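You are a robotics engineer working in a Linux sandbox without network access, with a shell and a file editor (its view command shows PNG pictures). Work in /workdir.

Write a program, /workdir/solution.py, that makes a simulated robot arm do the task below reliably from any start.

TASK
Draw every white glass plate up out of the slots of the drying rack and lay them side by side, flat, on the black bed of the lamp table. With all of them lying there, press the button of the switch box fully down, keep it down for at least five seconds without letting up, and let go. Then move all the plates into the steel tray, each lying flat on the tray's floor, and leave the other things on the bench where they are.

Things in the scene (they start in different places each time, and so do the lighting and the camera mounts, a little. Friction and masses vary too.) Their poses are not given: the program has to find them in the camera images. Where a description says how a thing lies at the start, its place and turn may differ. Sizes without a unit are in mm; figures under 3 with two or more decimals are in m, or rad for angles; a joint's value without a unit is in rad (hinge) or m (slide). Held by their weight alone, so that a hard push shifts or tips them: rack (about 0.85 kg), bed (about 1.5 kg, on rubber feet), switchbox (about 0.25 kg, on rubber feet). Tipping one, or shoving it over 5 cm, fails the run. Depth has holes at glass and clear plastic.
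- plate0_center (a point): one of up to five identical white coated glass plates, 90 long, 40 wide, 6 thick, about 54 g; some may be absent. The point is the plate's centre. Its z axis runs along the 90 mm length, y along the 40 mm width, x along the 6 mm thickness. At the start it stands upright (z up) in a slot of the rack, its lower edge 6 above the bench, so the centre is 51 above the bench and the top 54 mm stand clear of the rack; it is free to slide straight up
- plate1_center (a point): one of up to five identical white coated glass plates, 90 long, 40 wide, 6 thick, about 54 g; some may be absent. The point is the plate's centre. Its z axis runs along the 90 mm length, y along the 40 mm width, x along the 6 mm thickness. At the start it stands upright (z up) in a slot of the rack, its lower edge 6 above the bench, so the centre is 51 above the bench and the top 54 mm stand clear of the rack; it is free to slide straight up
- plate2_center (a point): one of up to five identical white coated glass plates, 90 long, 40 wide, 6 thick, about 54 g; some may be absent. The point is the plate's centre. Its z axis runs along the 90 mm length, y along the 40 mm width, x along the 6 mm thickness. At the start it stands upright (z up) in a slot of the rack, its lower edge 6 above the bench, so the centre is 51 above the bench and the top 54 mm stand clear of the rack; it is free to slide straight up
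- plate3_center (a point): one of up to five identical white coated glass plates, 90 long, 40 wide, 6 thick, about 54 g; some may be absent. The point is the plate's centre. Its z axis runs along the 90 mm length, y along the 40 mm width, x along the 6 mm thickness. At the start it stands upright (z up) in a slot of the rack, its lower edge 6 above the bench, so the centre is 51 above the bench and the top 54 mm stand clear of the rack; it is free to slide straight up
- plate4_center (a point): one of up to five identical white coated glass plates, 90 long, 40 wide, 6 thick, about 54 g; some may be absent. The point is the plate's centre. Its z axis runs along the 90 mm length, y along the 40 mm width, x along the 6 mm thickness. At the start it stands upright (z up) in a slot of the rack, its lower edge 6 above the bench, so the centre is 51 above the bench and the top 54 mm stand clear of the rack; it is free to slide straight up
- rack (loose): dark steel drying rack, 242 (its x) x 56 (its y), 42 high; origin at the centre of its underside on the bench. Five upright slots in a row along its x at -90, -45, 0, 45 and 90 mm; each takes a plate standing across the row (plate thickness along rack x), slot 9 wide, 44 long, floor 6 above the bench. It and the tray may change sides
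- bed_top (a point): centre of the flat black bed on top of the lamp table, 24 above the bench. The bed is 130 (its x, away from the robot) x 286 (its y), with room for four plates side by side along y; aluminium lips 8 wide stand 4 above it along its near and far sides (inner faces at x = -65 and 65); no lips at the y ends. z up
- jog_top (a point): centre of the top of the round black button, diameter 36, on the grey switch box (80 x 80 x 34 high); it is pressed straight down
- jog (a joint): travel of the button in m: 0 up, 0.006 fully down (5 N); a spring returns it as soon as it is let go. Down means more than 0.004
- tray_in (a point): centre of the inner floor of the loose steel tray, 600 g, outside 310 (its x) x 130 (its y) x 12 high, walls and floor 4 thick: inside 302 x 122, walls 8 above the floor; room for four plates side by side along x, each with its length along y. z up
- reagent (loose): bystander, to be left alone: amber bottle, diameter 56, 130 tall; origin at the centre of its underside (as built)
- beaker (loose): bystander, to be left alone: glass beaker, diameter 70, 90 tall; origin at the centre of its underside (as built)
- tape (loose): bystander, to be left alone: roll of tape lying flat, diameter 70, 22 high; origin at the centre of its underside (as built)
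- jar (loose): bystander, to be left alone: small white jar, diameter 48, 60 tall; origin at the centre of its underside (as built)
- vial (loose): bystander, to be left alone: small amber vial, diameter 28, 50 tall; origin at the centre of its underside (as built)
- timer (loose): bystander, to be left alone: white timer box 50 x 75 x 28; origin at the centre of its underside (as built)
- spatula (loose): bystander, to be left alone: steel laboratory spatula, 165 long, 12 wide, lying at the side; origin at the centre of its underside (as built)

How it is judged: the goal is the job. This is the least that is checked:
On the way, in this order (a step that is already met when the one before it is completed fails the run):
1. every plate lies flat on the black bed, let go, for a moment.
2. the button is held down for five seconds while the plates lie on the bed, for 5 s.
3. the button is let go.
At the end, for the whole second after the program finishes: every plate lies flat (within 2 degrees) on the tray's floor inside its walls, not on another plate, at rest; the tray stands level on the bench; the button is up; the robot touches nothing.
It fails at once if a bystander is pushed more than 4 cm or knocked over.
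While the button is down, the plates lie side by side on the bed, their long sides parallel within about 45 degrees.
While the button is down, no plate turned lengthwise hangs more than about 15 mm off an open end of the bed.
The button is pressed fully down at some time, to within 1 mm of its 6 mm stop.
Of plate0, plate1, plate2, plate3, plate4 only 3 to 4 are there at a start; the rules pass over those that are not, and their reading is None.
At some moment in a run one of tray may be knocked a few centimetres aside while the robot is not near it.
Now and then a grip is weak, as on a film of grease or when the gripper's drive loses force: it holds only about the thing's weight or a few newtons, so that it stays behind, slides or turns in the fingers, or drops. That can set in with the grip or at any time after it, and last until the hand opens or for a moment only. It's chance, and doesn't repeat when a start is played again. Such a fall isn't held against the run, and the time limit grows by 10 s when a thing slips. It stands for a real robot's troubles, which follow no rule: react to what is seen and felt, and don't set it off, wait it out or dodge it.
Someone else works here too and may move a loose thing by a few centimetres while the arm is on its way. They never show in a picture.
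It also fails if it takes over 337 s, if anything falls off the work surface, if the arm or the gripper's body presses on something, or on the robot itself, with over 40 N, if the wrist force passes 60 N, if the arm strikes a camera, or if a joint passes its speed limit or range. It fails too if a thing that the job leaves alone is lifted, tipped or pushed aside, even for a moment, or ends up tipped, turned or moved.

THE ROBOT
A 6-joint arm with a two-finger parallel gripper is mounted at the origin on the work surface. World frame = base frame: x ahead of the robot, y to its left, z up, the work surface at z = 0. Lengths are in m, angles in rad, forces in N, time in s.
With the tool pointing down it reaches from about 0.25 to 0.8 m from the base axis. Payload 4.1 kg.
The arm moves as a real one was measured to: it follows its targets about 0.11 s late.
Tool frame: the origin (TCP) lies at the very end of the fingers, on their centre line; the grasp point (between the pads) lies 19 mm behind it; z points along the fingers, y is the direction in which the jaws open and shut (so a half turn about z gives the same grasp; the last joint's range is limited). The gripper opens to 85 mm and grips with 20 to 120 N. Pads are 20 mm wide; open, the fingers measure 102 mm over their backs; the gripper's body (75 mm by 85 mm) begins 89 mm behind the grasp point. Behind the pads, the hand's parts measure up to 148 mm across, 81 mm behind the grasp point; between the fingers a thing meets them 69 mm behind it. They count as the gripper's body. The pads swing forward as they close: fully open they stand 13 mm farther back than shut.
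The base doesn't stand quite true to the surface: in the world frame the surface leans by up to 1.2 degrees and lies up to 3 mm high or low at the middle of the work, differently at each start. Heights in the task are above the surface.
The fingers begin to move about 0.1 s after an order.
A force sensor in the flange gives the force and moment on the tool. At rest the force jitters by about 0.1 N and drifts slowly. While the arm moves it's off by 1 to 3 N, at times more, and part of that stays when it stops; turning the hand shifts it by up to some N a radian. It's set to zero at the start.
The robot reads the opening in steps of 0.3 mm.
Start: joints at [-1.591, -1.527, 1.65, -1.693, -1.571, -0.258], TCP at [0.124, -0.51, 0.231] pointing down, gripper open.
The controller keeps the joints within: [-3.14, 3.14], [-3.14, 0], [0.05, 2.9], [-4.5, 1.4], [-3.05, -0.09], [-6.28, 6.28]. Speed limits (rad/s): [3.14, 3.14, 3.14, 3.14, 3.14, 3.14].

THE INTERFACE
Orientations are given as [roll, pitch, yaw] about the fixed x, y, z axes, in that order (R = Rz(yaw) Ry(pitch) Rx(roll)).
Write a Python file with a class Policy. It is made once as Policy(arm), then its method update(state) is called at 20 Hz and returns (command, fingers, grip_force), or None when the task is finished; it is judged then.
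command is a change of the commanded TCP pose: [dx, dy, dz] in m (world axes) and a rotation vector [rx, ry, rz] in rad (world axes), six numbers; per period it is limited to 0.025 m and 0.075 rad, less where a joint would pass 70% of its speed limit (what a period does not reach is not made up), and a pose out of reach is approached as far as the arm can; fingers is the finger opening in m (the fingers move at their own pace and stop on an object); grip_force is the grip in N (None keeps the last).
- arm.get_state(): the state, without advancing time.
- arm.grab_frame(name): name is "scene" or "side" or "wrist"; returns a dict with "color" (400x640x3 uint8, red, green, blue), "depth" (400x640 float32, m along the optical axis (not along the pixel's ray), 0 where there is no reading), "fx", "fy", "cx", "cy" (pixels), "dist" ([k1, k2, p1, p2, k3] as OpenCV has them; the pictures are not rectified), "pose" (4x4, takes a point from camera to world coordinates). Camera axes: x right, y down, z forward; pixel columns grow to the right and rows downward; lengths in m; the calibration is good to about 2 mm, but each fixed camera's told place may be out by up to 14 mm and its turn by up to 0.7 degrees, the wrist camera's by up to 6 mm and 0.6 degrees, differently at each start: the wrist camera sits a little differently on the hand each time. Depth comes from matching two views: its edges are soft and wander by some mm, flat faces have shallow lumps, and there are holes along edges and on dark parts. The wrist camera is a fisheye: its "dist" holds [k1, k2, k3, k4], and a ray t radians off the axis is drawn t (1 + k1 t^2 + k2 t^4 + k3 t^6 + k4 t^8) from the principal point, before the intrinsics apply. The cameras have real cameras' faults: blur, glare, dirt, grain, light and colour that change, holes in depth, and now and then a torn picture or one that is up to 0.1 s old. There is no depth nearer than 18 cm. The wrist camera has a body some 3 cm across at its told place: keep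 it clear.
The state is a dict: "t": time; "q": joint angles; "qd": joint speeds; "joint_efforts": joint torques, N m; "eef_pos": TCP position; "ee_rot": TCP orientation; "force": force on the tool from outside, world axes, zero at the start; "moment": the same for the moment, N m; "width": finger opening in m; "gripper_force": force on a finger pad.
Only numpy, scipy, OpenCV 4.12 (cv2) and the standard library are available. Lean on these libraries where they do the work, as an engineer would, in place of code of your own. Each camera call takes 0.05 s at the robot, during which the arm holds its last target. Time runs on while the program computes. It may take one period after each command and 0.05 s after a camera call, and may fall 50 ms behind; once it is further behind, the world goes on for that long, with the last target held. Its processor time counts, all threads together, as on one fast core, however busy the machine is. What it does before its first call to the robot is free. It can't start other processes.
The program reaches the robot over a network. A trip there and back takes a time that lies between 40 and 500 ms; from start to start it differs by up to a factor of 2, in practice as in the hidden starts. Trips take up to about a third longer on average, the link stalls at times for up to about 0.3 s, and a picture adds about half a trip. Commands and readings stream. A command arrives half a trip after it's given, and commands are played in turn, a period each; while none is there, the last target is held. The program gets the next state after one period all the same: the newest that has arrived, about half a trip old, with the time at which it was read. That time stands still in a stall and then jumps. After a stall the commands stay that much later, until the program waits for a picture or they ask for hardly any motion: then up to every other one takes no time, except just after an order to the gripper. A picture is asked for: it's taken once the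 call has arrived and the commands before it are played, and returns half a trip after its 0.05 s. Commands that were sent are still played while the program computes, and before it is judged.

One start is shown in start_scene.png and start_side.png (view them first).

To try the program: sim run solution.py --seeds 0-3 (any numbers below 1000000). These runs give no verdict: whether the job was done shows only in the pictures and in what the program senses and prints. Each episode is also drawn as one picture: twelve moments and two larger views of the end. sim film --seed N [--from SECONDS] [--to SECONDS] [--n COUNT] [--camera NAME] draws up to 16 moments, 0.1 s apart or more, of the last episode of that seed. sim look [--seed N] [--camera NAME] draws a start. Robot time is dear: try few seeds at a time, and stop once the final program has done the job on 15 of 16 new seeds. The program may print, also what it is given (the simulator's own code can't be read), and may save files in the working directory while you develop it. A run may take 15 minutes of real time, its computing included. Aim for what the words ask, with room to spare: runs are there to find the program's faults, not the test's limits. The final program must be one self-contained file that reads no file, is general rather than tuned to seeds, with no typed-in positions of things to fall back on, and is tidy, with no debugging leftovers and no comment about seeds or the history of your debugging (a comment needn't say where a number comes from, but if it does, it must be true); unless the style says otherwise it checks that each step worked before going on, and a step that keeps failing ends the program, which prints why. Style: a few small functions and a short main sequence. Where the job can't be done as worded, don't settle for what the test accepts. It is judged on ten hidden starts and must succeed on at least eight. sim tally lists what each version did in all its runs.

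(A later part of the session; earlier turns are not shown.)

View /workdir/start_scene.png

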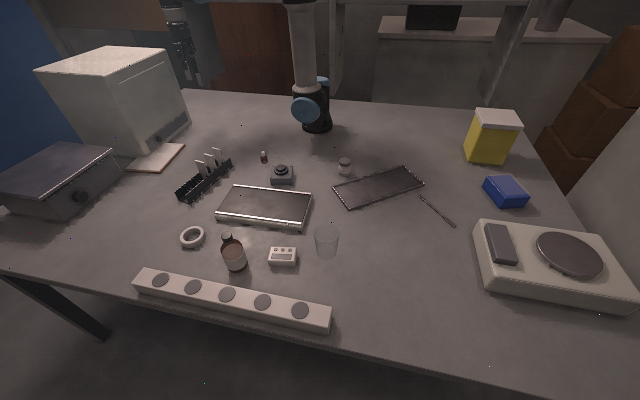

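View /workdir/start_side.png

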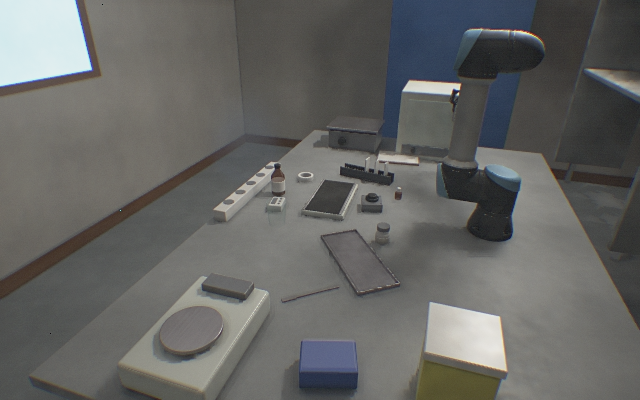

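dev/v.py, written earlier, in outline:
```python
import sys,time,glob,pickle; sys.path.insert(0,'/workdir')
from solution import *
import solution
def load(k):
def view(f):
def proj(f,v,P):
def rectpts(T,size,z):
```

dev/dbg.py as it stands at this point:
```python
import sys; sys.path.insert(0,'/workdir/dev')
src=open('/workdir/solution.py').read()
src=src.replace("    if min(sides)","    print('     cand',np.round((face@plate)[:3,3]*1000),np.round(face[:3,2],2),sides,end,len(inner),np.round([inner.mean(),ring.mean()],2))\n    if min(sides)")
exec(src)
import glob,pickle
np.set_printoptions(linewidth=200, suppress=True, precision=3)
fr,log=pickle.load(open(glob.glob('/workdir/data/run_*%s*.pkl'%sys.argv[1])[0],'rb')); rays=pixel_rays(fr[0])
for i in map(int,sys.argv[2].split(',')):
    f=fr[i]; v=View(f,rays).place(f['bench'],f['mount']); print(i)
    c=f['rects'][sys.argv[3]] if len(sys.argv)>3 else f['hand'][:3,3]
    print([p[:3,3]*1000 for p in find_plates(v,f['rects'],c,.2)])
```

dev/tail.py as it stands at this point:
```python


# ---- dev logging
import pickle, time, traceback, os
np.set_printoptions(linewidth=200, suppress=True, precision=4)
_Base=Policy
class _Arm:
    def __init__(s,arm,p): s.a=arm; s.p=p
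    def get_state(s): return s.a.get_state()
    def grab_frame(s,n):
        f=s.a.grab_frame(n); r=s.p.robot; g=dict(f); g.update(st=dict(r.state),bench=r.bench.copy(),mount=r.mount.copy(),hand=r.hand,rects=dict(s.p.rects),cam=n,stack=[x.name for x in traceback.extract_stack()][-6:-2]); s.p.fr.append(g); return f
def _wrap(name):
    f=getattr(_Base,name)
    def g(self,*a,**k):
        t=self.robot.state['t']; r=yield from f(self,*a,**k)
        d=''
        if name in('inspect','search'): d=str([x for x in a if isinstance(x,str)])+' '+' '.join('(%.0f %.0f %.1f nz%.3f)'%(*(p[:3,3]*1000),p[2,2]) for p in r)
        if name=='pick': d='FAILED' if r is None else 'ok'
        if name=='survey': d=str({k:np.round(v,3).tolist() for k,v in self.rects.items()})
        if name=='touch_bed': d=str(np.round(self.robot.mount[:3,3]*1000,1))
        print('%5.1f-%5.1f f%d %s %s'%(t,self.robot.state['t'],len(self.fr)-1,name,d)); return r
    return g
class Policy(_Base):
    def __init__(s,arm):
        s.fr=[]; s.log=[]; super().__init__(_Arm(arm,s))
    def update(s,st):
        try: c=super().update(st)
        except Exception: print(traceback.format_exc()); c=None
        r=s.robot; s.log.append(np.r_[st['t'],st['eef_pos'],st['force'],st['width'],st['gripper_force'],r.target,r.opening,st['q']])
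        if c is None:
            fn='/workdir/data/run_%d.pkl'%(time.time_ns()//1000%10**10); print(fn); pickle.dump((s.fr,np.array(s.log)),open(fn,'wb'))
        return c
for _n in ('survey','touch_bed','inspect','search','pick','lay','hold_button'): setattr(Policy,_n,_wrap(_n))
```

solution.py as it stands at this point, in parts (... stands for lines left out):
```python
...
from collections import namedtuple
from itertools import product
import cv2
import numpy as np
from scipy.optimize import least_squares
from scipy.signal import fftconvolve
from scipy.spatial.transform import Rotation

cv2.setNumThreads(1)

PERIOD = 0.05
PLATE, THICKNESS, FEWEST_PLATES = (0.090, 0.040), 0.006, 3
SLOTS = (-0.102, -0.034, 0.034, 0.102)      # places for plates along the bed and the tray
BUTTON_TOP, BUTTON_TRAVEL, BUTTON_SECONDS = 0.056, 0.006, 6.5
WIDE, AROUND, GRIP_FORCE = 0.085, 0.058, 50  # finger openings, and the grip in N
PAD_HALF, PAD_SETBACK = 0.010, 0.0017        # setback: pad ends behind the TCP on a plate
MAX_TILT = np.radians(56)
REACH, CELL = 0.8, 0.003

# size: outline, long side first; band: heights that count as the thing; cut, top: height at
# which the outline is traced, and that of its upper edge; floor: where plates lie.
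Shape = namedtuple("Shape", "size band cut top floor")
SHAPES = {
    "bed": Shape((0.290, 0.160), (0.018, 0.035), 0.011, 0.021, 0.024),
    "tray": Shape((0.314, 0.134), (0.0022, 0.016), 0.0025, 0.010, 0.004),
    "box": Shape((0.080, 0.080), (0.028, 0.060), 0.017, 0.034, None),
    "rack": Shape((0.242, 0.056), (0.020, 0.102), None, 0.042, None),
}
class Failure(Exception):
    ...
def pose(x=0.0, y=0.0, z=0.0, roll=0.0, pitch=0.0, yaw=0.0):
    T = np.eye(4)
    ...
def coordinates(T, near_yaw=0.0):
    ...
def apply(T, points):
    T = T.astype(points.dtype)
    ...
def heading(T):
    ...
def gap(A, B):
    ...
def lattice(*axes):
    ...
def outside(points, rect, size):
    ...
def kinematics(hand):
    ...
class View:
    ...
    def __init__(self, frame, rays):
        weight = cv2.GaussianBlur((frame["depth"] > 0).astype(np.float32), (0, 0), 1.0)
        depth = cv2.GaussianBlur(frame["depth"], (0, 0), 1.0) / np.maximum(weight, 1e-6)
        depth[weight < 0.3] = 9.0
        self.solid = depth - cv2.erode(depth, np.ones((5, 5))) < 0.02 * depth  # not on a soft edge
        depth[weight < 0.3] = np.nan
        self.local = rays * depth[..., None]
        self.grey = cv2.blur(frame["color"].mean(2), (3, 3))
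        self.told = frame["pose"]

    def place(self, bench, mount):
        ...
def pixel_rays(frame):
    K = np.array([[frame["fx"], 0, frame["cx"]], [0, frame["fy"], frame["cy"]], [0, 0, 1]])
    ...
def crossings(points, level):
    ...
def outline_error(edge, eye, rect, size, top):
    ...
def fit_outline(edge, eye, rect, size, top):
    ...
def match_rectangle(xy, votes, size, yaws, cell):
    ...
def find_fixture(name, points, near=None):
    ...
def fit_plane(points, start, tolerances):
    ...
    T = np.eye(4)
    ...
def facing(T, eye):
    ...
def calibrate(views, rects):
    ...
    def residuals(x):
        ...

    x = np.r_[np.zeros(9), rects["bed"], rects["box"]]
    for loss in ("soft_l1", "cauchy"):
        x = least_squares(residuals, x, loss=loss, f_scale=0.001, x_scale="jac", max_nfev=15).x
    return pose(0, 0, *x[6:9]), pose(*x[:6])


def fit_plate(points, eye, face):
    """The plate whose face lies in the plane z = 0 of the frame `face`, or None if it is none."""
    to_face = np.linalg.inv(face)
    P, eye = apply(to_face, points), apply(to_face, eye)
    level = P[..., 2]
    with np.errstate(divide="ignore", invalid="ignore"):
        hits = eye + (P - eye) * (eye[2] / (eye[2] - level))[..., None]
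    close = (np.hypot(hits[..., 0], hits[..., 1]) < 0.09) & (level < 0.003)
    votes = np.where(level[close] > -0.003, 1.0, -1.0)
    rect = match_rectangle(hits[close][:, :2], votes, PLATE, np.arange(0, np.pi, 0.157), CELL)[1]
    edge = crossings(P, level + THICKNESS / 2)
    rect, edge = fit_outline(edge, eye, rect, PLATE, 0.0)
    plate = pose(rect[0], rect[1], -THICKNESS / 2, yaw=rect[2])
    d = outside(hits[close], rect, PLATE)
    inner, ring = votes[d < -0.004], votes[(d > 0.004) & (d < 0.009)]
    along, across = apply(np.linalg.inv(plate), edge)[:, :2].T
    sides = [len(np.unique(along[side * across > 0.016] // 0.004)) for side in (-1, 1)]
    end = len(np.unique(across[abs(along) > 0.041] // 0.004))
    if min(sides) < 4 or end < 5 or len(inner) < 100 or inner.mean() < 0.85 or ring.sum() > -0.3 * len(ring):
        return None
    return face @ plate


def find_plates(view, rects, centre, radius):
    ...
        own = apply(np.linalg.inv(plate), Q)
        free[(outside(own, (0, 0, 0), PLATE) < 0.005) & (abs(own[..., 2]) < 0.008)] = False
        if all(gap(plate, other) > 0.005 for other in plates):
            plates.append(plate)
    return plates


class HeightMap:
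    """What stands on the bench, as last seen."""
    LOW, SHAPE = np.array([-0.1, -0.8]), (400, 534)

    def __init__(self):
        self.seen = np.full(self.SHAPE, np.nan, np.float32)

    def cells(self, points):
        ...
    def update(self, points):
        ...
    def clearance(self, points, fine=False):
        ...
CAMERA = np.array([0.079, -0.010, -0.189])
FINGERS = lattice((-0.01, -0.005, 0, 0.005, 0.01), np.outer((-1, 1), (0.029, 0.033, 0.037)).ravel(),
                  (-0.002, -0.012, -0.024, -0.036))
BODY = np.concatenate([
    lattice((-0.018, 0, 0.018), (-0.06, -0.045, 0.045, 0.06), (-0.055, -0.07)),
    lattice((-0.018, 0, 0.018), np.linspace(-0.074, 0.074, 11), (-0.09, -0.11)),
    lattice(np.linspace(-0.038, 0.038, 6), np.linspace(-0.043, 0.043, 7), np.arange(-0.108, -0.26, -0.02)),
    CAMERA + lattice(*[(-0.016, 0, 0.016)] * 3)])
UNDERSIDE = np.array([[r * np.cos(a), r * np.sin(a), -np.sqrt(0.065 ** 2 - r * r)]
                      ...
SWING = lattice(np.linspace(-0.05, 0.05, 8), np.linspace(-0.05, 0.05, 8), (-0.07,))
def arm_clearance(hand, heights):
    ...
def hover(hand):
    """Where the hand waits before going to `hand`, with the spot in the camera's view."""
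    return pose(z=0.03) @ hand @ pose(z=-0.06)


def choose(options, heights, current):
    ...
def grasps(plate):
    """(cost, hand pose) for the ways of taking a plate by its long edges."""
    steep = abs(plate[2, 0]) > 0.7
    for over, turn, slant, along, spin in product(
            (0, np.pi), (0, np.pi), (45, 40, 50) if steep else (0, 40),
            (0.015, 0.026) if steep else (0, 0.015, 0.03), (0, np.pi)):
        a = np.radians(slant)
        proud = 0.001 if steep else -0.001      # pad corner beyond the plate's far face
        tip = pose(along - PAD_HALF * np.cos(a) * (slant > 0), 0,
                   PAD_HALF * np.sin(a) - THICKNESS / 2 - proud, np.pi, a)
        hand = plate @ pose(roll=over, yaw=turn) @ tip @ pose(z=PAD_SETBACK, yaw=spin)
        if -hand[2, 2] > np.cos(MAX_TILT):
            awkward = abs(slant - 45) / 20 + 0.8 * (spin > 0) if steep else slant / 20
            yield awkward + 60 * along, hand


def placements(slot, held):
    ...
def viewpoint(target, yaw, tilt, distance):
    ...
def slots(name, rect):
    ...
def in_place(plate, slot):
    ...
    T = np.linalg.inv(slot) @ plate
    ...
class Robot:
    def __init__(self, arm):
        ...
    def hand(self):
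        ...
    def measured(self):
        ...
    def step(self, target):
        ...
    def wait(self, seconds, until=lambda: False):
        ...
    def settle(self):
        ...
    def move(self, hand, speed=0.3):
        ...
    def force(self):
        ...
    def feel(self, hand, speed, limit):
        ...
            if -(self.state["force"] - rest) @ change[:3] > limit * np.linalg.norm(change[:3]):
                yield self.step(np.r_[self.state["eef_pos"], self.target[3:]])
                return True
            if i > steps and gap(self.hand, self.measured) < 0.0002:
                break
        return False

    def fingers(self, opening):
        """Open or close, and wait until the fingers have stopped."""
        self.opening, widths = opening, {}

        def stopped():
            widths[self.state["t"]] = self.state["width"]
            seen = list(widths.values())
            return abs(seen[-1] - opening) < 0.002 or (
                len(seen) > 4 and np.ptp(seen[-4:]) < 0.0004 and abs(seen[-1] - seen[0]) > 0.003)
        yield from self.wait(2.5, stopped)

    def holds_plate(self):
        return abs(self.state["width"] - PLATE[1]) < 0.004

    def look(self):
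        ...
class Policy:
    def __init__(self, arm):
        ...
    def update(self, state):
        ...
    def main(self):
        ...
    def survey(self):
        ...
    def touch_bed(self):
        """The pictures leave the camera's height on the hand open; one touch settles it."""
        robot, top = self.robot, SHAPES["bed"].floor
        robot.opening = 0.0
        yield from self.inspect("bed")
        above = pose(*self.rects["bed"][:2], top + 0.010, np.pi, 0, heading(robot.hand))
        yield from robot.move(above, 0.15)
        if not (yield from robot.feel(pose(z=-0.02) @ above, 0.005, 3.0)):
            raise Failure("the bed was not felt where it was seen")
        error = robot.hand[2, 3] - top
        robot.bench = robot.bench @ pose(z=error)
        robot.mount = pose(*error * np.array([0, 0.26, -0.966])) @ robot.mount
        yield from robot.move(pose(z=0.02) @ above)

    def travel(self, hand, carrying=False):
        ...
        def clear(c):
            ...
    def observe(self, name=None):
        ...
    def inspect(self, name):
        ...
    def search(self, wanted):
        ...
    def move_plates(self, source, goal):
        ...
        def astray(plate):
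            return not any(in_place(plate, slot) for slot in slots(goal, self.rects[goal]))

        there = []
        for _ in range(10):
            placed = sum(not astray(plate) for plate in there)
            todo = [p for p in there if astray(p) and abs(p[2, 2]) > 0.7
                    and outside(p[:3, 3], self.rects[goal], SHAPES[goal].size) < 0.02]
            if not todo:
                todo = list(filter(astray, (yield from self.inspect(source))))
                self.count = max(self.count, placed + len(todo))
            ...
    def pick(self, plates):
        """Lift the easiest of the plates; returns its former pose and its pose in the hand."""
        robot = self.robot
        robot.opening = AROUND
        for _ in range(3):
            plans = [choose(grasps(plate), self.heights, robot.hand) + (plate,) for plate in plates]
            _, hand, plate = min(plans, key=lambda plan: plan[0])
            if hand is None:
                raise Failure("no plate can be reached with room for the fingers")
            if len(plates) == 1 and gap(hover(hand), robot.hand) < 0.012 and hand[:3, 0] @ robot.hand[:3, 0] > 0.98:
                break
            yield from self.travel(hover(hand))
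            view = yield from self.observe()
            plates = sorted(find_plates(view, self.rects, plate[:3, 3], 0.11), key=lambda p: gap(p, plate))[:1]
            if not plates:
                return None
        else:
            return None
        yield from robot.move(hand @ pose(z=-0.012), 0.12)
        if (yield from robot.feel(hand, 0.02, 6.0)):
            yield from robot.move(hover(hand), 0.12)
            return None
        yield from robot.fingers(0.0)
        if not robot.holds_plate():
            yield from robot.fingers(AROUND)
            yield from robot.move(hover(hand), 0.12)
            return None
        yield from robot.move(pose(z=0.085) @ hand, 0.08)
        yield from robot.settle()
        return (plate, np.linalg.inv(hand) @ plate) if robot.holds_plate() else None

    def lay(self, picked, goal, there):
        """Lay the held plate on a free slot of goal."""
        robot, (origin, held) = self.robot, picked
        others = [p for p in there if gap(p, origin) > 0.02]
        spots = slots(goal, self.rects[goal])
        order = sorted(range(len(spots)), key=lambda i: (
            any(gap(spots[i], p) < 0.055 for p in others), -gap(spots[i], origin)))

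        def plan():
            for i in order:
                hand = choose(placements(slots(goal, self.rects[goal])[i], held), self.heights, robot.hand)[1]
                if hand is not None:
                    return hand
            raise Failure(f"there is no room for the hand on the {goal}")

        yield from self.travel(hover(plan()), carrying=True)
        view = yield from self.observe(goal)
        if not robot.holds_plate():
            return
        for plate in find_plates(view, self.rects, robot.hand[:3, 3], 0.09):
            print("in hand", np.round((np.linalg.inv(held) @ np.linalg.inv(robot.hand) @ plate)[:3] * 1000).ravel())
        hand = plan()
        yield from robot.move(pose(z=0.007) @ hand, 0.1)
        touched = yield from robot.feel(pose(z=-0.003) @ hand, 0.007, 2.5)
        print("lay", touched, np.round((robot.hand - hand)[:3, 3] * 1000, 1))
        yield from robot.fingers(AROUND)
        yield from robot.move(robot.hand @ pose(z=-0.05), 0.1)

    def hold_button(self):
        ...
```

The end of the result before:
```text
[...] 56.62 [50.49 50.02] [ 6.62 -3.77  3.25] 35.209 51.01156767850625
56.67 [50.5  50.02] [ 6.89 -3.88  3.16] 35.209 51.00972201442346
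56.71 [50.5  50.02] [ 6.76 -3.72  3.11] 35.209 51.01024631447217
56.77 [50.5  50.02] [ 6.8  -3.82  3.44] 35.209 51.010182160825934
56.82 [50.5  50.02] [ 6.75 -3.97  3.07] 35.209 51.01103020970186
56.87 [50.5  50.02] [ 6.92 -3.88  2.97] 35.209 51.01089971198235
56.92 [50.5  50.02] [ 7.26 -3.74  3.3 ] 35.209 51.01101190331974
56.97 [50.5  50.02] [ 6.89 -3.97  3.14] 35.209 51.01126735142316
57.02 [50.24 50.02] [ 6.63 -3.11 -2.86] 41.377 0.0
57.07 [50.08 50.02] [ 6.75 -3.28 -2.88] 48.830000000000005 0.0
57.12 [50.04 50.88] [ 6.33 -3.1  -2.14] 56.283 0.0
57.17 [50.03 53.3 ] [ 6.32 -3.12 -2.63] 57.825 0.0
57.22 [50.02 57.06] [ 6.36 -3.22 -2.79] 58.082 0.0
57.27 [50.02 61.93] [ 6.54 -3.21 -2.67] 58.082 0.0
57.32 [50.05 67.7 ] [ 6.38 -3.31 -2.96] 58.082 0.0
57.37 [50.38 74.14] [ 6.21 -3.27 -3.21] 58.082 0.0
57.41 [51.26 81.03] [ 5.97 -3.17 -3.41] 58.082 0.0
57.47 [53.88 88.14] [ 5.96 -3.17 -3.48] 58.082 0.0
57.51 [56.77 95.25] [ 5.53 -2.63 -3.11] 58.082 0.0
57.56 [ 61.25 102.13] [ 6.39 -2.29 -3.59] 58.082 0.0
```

```bash
cd /workdir; python3 - <<'E'
import sys; sys.path.insert(0,'/workdir/dev')
from v import *
fr,log=load('6117'); rows=[]
for i,c in ((5,(561,-349)),(8,(471,-345)),(9,(427,-344)),(19,(472,-346))):
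    f=fr[i]; v=view(f); T=pose(c[0]/1e3,c[1]/1e3,.051,0,np.pi/2,-.06); T=facing(T,v.camera[:3,3])
    uv=proj(f,v,rectpts(T,PLATE,.003)); m=uv.mean(0).astype(int); sl=np.s_[max(m[1]-45,0):max(m[1]-45,0)+90,m[0]-45:m[0]+45]; o=np.array([m[0]-45,max(m[1]-45,0)])
    raw=apply(np.linalg.inv(T)@v.camera,_rr:=pixel_rays(f)*f['depth'][...,None])[...,2]-.003
    dd=cv2.applyColorMap(np.clip((raw+.04)/.05*255,0,255).astype('u1'),cv2.COLORMAP_TURBO); dd[f['depth']==0]=0
    ims=[]
    for im in (cv2.convertScaleAbs(f['color'][...,::-1],alpha=1.8),dd):
        im=cv2.resize(im[sl],None,fx=5,fy=5,interpolation=cv2.INTER_NEAREST); cv2.polylines(im,[((uv-o+.5)*5).astype('i4')],True,(255,0,255),1); ims.append(im)
    rows.append(np.vstack(ims))
cv2.imwrite('pics/v.png',np.hstack(rows))
E
```

View /workdir/pics/v.png

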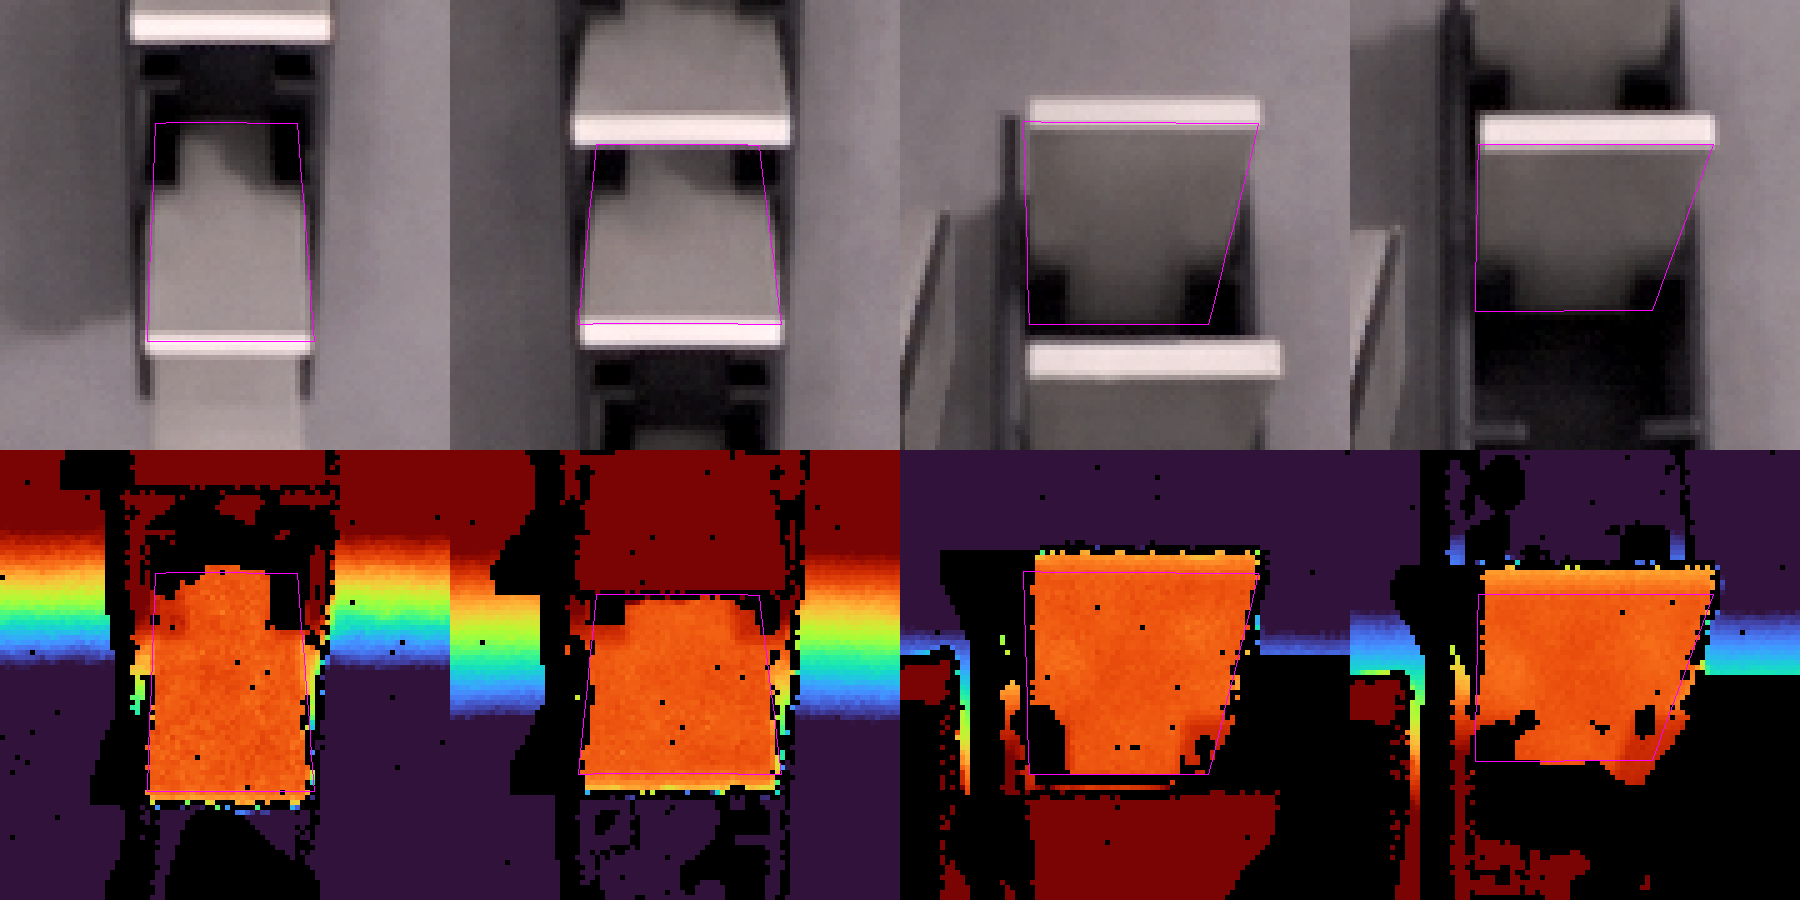

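```bash
cd /workdir; python3 - <<'E'
import re
s=open('solution.py').read()
a=s.index("def fit_plate("); b=s.index("class HeightMap")
s=s[:a]+'''def fit_plate(rays, eye, level):
    """A plate's pose in the frame of its upper face, or None if the outline is not a plate's.

    rays and eye are in that frame; level is each pixel's height over it.
    """
    hits = eye - rays * (eye[2] + THICKNESS / 2) / np.minimum(rays[..., 2:], -0.05)
    close = np.hypot(hits[..., 0], hits[..., 1]) < 0.09
    votes = np.select([abs(level) < 0.003, level < 0], [1.0, -1.0], 0.0)[close]
    rect = match_rectangle(hits[close][:, :2], votes, PLATE, np.arange(0, np.pi, 0.157), CELL)[1]
    edge = crossings(hits, np.nan_to_num(level, nan=-THICKNESS) + THICKNESS / 2)
    rect, edge = fit_outline(edge, eye, rect, PLATE, 0.0)
    plate = pose(rect[0], rect[1], -THICKNESS / 2, yaw=rect[2])
    d = outside(hits[close], rect, PLATE)
    inner, ring = votes[d < -0.004], abs(level[close][(d > 0.005) & (d < 0.010)]) < 0.0035
    along, across = apply(np.linalg.inv(plate), edge)[:, :2].T
    sides = [len(np.unique(along[side * across > 0.016] // 0.004)) for side in (-1, 1)]
    end = len(np.unique(across[abs(along) > 0.041] // 0.004))
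    if min(sides) < 5 or end < 5 or inner.mean() < 0.25 or np.mean(inner < 0) > 0.03 or ring.mean() > 0.3:
        return None
    return plate


def find_plates(view, rects, centre, radius):
    """Plates in any pose within radius of centre: light, flat patches with a plate's outline."""
    P, eye = view.points, view.camera[:3, 3]
    height = P[..., 2]
    near = np.hypot(P[..., 0] - centre[0], P[..., 1] - centre[1]) < radius
    bench_grey = np.median(view.grey[abs(height) < 0.003])
    todo = near & (height > 0.0035) & (height < 0.25) & (view.grey > 0.4 * bench_grey)
    for name in ("bed", "tray"):
        shape = SHAPES[name]
        todo &= (outside(P, rects[name], shape.size) > 0.003) | (height > shape.floor + 0.0035)
    plates = []
    for _ in range(20):
        room = cv2.distanceTransform(todo.astype(np.uint8), cv2.DIST_L2, 3) * view.local[..., 2]
        row, col = np.unravel_index(np.nanargmax(room), room.shape)
        if room[row, col] < 1.8:    # pixels times metres: about 6 mm
            break
        window = np.s_[max(row - 120, 0):row + 120, max(col - 120, 0):col + 120]
        Q, free = P[window], todo[window]
        distance = np.linalg.norm(Q - P[row, col], axis=2)
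        seed, around = free & (distance < 0.012), free & (distance < 0.04)
        if seed.sum() > 20:
            face = facing(fit_plane(Q[around], seed[around], (0.002, 0.0015, 0.001, 0.001)), eye)
            level = (Q - face[:3, 3]) @ face[:3, 2]
            plate = fit_plate(view.rays[window] @ view.camera[:3, :3].T @ face[:3, :3],
                              apply(np.linalg.inv(face), eye), level)
            patches = cv2.connectedComponents((free & (abs(level) < 0.0045)).astype(np.uint8))[1]
            free[patches == np.bincount(patches[seed]).argmax() or seed] = False
            if plate is not None and abs((face @ plate)[2, 1]) < 0.85:
                plates += [face @ plate] * all(gap(face @ plate, other) > 0.005 for other in plates)
        free[seed] = False
    return plates


def straighten(plate):
    """Rid an upright or flat plate's pose of the noise in its slope."""
    for axis, pivot in ((0, 0.02), (2, 0.0)):
        direction = plate[:3, axis] * np.sign(plate[2, axis])
        if direction[2] > np.cos(0.08):
            turn = Rotation.align_vectors([0, 0, 1], direction)[0].as_matrix()
            plate = plate.copy()
            plate[:3, :3] = turn @ plate[:3, :3]
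            plate[:3, 3] += pivot * (direction - [0, 0, 1])
    return plate


'''+s[b:]
s=s.replace('''            free[patches == np.bincount(patches[seed]).argmax() or seed] = False
''','''            free[np.isin(patches, patches[seed & (patches > 0)])] = False
''')
s=s.replace("        self.local = rays * depth[..., None]","        self.rays, self.local = rays, rays * depth[..., None]")
s=s.replace("0.8 * (spin > 0)","0.8 * (spin == 0)")
s=s.replace("    return pose(z=0.03) @ hand @ pose(z=-0.06)","    camera_on_top = hand[2, 0] > 0.3\n    return hand @ pose(0 if camera_on_top else -0.025, 0, -0.08)")
s=s.replace("0.085, 0.058, 50 ","0.085, 0.058, 30 ")
s=s.replace("return abs(self.state[\"width\"] - PLATE[1]) < 0.004","return -0.009 < self.state[\"width\"] - PLATE[1] < 0.003")
s=s.replace("choose(grasps(plate), self","choose(grasps(straighten(plate)), self").replace("np.linalg.inv(hand) @ plate) if","np.linalg.inv(hand) @ straighten(plate)) if")
a=s.index("    def feel("); b=s.index("    def fingers(")
s=s[:a]+'''    def feel(self, hand, lead, limit):
        """Creep towards a pose; stops and returns True on meeting a force of limit.

        The target never runs more than lead ahead of the reported position, which bounds the
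        force however late the readings come.
        """
        rest = yield from self.force()
        start = self.target
        change = coordinates(self.bench @ hand, start[5]) - start
        length = np.linalg.norm(change[:3])
        direction, sent = change[:3] / length, 0.0
        for _ in range(int(length / lead * 20) + 40):
            reached = (self.state["eef_pos"] - start[:3]) @ direction
            if (rest - self.state["force"]) @ direction > limit:
                yield self.step(start + change * reached / length)
                return True
            if reached > length - 0.0003:
                return False
            sent = max(sent, min(sent + lead / 5, reached + lead, length))
            yield self.step(start + change * sent / length)
        return True

'''+s[b:]
s=s.replace("above, 0.005, 3.0","above, 0.0016, 3.0").replace("feel(hand, 0.02, 6.0)","feel(hand, 0.0035, 6.0)").replace("@ hand, 0.007, 2.5","@ hand, 0.0016, 2.5")
s=s.replace("robot.move(hand @ pose(z=-0.012), 0.12)","robot.move(hand @ pose(z=-0.010), 0.12)").replace("robot.move(pose(z=0.007) @ hand","robot.move(pose(z=0.005) @ hand")
s=s.replace('''self.count = max(self.count, placed + len(todo))''','''upright = sum(abs(plate[2, 0]) > 0.9 for plate in todo)
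                self.count = max(self.count, placed + upright)''')
open('solution.py','w').write(s)
s=open('dev/dbg.py').read()
s=s.replace("np.round((face@plate)[:3,3]*1000),np.round(face[:3,2],2),sides,end,len(inner),np.round([inner.mean(),ring.mean()],2))\\n    if min(sides)\")","sides,end,len(inner),np.round([inner.mean(),np.mean(inner<0),ring.mean()],2),end=' ')\\n    if min(sides)\").replace(\"            patches = cv2\",\"            print(np.round(face[:3,3]*1000),np.round(face[:3,2],2),plate is not None)\\n            patches = cv2\")")
open('dev/dbg.py','w').write(s)
s=open('dev/tail.py').read()
s=s.replace("print(fn);","print(fn,'real',round(time.time()-s.t0));").replace("s.fr=[];","s.t0=time.time(); s.fr=[];")
open('dev/tail.py','w').write(s)
E
python3 dev/dbg.py 6117 5,8,9,12,15,16,19 rack; python3 - <<'E'
import sys; sys.path.insert(0,'/workdir/dev')
from v import *
fr,log=load('6117')
for i,f in enumerate(fr[4:]):
    v=view(f); t=time.time(); pl=find_plates(v,f['rects'],f['hand'][:3,3],.3); print(i+4,f['stack'][2],round(time.time()-t,2),[np.round(straighten(p)[:3,3]*1000,1).tolist() for p in pl])
E
```

```text
5
     cand [18, 24] 11 982 [0.95 0.   0.02] [ 558. -350.   66.] [-1.    0.06  0.01] True
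     cand [23, 23] 11 837 [0.98 0.   0.09] [ 423. -343.   69.] [-1.    0.06  0.01] True
     cand [24, 6] 12 1135 [1.   0.   0.39] [ 467. -531.   12.] [-0.    0.03  1.  ] False
     cand [18, 21] 11 942 [0.97 0.   0.03] [ 468. -345.   70.] [-1.    0.06 -0.  ] True
     cand [18, 2] 1 889 [-0.02  0.07  0.  ] [ 603. -337.   66.] [-0.91  0.42  0.05] False
[array([ 560.625, -349.038,   49.304]), array([ 425.829, -342.122,   49.346]), array([ 470.872, -344.471,   49.317])]
8
     cand [23, 21] 11 984 [0.96 0.   0.02] [ 558. -350.   66.] [-1.    0.07  0.01] True
     cand [7, 23] 8 945 [0.5  0.   0.01] [ 602. -353.   76.] [-1.    0.06  0.03] True
     cand [21, 21] 12 956 [0.97 0.   0.02] [ 468. -345.   66.] [-1.    0.05  0.  ] True
     cand [23, 20] 12 842 [0.98 0.   0.09] [ 423. -342.   67.] [-1.    0.06  0.01] True
     cand [24, 1] 12 1127 [1.   0.   0.45] [ 468. -530.   12.] [-0.01  0.01  1.  ] False
[array([ 560.556, -349.287,   48.2  ]), array([ 604.845, -349.304,   49.501]), array([ 470.672, -345.062,   48.69 ]), array([ 425.82 , -342.087,   49.686])]
9
     cand [22, 25] 10 1231 [0.97 0.   0.05] [ 430. -344.   70.] [ 1.   -0.06  0.  ] True
     cand [17, 21] 12 987 [0.97 0.   0.03] [ 475. -347.   71.] [ 1.   -0.05  0.  ] True
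     cand [11, 15] 11 1471 [0.96 0.02 0.13] [ 446. -530.   14.] [-0.01  0.13  0.99] True
[array([ 427.327, -343.946,   50.037]), array([ 472.279, -348.896,   50.827]), array([ 422.879, -541.308,   11.911])]
12
     cand [26, 19] 11 1222 [0.82 0.   0.01] [ 430. -343.   74.] [ 1.   -0.05  0.01] True
     cand [13, 25] 11 954 [0.98 0.   0.02] [ 475. -347.   71.] [ 1.   -0.05  0.  ] True
     cand [20, 19] 11 1477 [1.   0.   0.14] [ 452. -528.   14.] [-0.01  0.12  0.99] True
[array([ 427.355, -344.145,   50.212]), array([ 472.31 , -346.646,   50.447]), array([ 424.318, -542.259,   12.095])]
15
     cand [19, 25] 10 1164 [0.94 0.   0.02] [ 430. -344.   69.] [ 1.   -0.04  0.  ] True
     cand [17, 24] 11 1053 [0.98 0.   0.04] [ 475. -346.   71.] [ 1.   -0.06  0.01] True
     cand [25, 2] 11 1435 [1.   0.   0.37] [ 474. -531.   14.] [0.01 0.06 1.  ] False
[array([ 427.222, -344.367,   49.957]), array([ 472.519, -345.772,   50.803])]
16
     cand [19, 22] 11 1197 [0.96 0.   0.02] [ 430. -344.   69.] [ 1.   -0.06  0.  ] True
     cand [10, 23] 12 915 [0.97 0.   0.03] [ 475. -347.   72.] [ 1.   -0.04 -0.  ] True
     cand [0, 25] 7 1485 [0.58 0.21 0.1 ] [ 454. -527.   14.] [-0.02  0.17  0.99] False
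[array([ 427.343, -343.801,   50.216]), array([ 472.1  , -346.792,   50.548])]
19
     cand [25, 18] 11 1029 [0.97 0.   0.06] [ 475. -345.   72.] [ 1.   -0.05  0.01] True
     cand [21, 18] 11 1163 [0.92 0.   0.04] [ 430. -343.   70.] [ 1.   -0.03  0.  ] True
     cand [25, 12] 12 1483 [1.   0.   0.34] [ 473. -531.   14.] [0.01 0.08 1.  ] False
[array([ 472.387, -344.34 ,   50.737]), array([ 427.195, -341.435,   49.905])]
4 inspect 0.38 []
5 inspect 0.4 [[560.7, -349.8, 49.3], [426.0, -342.6, 49.3], [470.8, -344.9, 49.3]]
6 pick 0.26 [[550.5, -784.8, 117.7], [472.8, -345.5, 49.6]]
7 inspect 0.41 []
8 inspect 0.52 [[560.7, -349.7, 48.2], [604.8, -349.3, 49.5], [470.8, -345.0, 48.7], [426.0, -342.3, 49.7]]
9 pick 0.29 [[427.2, -343.6, 50.0], [472.3, -347.5, 50.8]]
10 inspect 0.45 []
11 inspect 0.45 [[603.0, -355.3, 46.7], [560.6, -350.0, 48.6], [470.7, -345.1, 48.6], [425.8, -341.8, 48.3]]
12 pick 0.39 [[427.2, -343.7, 50.2], [472.3, -346.4, 50.4]]
13 inspect 0.51 []
14 inspect 0.45 [[603.9, -349.6, 48.9], [560.8, -349.6, 48.2], [470.7, -345.4, 49.2], [426.1, -342.5, 49.4]]
15 pick 0.21 [[427.2, -344.1, 50.0], [472.4, -345.7, 50.8]]
16 pick 0.25 [[427.3, -343.7, 50.2], [472.2, -346.5, 50.5]]
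17 inspect 0.49 [[835.8, 123.9, 25.6], [902.5, -15.9, 5.7]]
18 inspect 0.55 [[604.6, -349.5, 49.3], [560.6, -349.8, 48.3], [426.0, -342.4, 48.9], [470.7, -345.0, 48.7]]
19 pick 0.46 [[472.1, -345.2, 50.7], [427.2, -341.4, 49.9]]
20 inspect 0.6 [[902.6, -16.1, 5.5]]
21 inspect 0.51 [[604.7, -349.1, 48.9], [560.8, -350.0, 48.7], [470.6, -346.0, 48.6], [426.0, -342.3, 49.0]]
22 pick 0.53 [[427.2, -343.6, 50.1], [472.3, -348.1, 51.1], [400.1, -633.8, 137.3]]
23 inspect 0.69 []
24 inspect 0.72 [[560.6, -349.5, 48.7], [425.9, -342.3, 48.1], [604.0, -349.5, 47.6]]
25 pick 0.47 [[427.2, -344.1, 50.0], [472.2, -346.5, 50.6]]
26 inspect 0.79 [[836.4, 124.3, 25.7]]
27 inspect 0.72 [[560.8, -349.7, 49.6], [470.7, -346.6, 48.9], [604.8, -349.2, 48.7], [426.0, -342.1, 48.6]]
28 pick 0.48 [[427.3, -343.7, 50.3], [472.3, -348.5, 50.4]]
29 inspect 0.75 [[835.8, 123.4, 25.6]]
30 inspect 0.64 [[605.0, -349.4, 47.8], [560.8, -349.9, 48.3], [470.9, -346.5, 48.1], [425.9, -342.7, 49.9]]
31 pick 0.62 [[472.9, -348.1, 49.6]]
32 inspect 0.75 []
33 inspect 0.74 [[605.1, -349.5, 48.1], [560.7, -349.8, 49.1], [470.9, -346.6, 48.3], [426.0, -342.1, 49.0]]
34 pick 0.34 [[427.2, -344.0, 49.5], [472.3, -347.3, 50.4]]
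35 inspect 0.79 [[903.1, -11.6, 5.6], [785.1, -230.5, -5.1]]
```

```bash
cd /workdir; sed -i 's/seed, around = free \& (distance < 0.012), free \& (distance < 0.04)/seed, around = free \& (distance < 0.012), distance < 0.04/' solution.py; python3 dev/dbg.py 6117 17,26,35 | grep -v False;python3 dev/dbg.py 6117 9,12,15,19 rack; python3 dev/v.py 6117 17,35
```

View /workdir/pics/v.png

```text
17
     cand [13, 13] 12 1295 [0.67 0.02 0.  ] [838. 138.  28.] [-0.02  0.01  1.  ] True
[array([835.751, 123.875,  25.608])]
26
     cand [11, 12] 11 1289 [0.69 0.02 0.  ] [838. 138.  29.] [-0.02  0.01  1.  ] True
[array([836.385, 124.265,  25.658])]
35
     cand [9, 5] 7 650 [0.58 0.   0.  ] [900. -22.  22.] [-1.    0.06  0.02] True
[array([903.072, -11.522,   7.899])]
9
     cand [22, 24] 10 1232 [0.97 0.   0.05] [ 430. -344.   69.] [ 1.   -0.06  0.01] True
     cand [18, 21] 12 985 [0.97 0.   0.03] [ 475. -348.   70.] [ 1.   -0.05  0.  ] True
     cand [0, 25] 2 1293 [1.   0.   0.55] [ 439. -535.   14.] [-0.01  0.07  1.  ] False
[array([ 427.362, -343.94 ,   50.04 ]), array([ 472.306, -348.963,   50.807])]
12
     cand [26, 19] 11 1222 [0.82 0.   0.01] [ 430. -343.   74.] [ 1.   -0.05  0.01] True
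     cand [13, 25] 11 954 [0.98 0.   0.02] [ 475. -347.   70.] [ 1.   -0.04  0.  ] True
     cand [24, 1] 11 1425 [1.   0.   0.39] [ 446. -533.   14.] [-0.    0.06  1.  ] False
[array([ 427.352, -344.149,   50.212]), array([ 472.361, -346.771,   50.455])]
15
     cand [19, 25] 10 1164 [0.94 0.   0.02] [ 430. -344.   68.] [ 1.   -0.04  0.01] True
     cand [17, 23] 11 1053 [0.98 0.   0.03] [ 475. -346.   70.] [ 1.   -0.06  0.01] True
     cand [25, 3] 10 1403 [1.   0.   0.38] [ 475. -541.   14.] [0.01 0.02 1.  ] False
[array([ 427.256, -344.406,   49.943]), array([ 472.576, -345.828,   50.79 ])]
19
     cand [21, 24] 11 1030 [0.96 0.   0.05] [ 475. -346.   71.] [ 1.   -0.05  0.01] True
     cand [21, 17] 11 1163 [0.92 0.   0.03] [ 430. -343.   69.] [ 1.   -0.03  0.  ] True
     cand [24, 1] 13 1444 [1.   0.   0.39] [ 473. -542.   14.] [0.01 0.02 1.  ] False
[array([ 472.416, -344.62 ,   50.642]), array([ 427.224, -341.885,   49.849])]
17 ['move_plates', 'g', 'inspect', 'observe'] [0.763 0.018 0.191 3.142 0.    3.096]
   plate [835.751 123.875  25.608] [-0.02   0.015  1.   ]
35 ['move_plates', 'g', 'inspect', 'observe'] [0.763 0.018 0.191 3.142 0.    3.096]
   plate [903.072 -11.522   7.899] [-0.998  0.058  0.02 ]
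```

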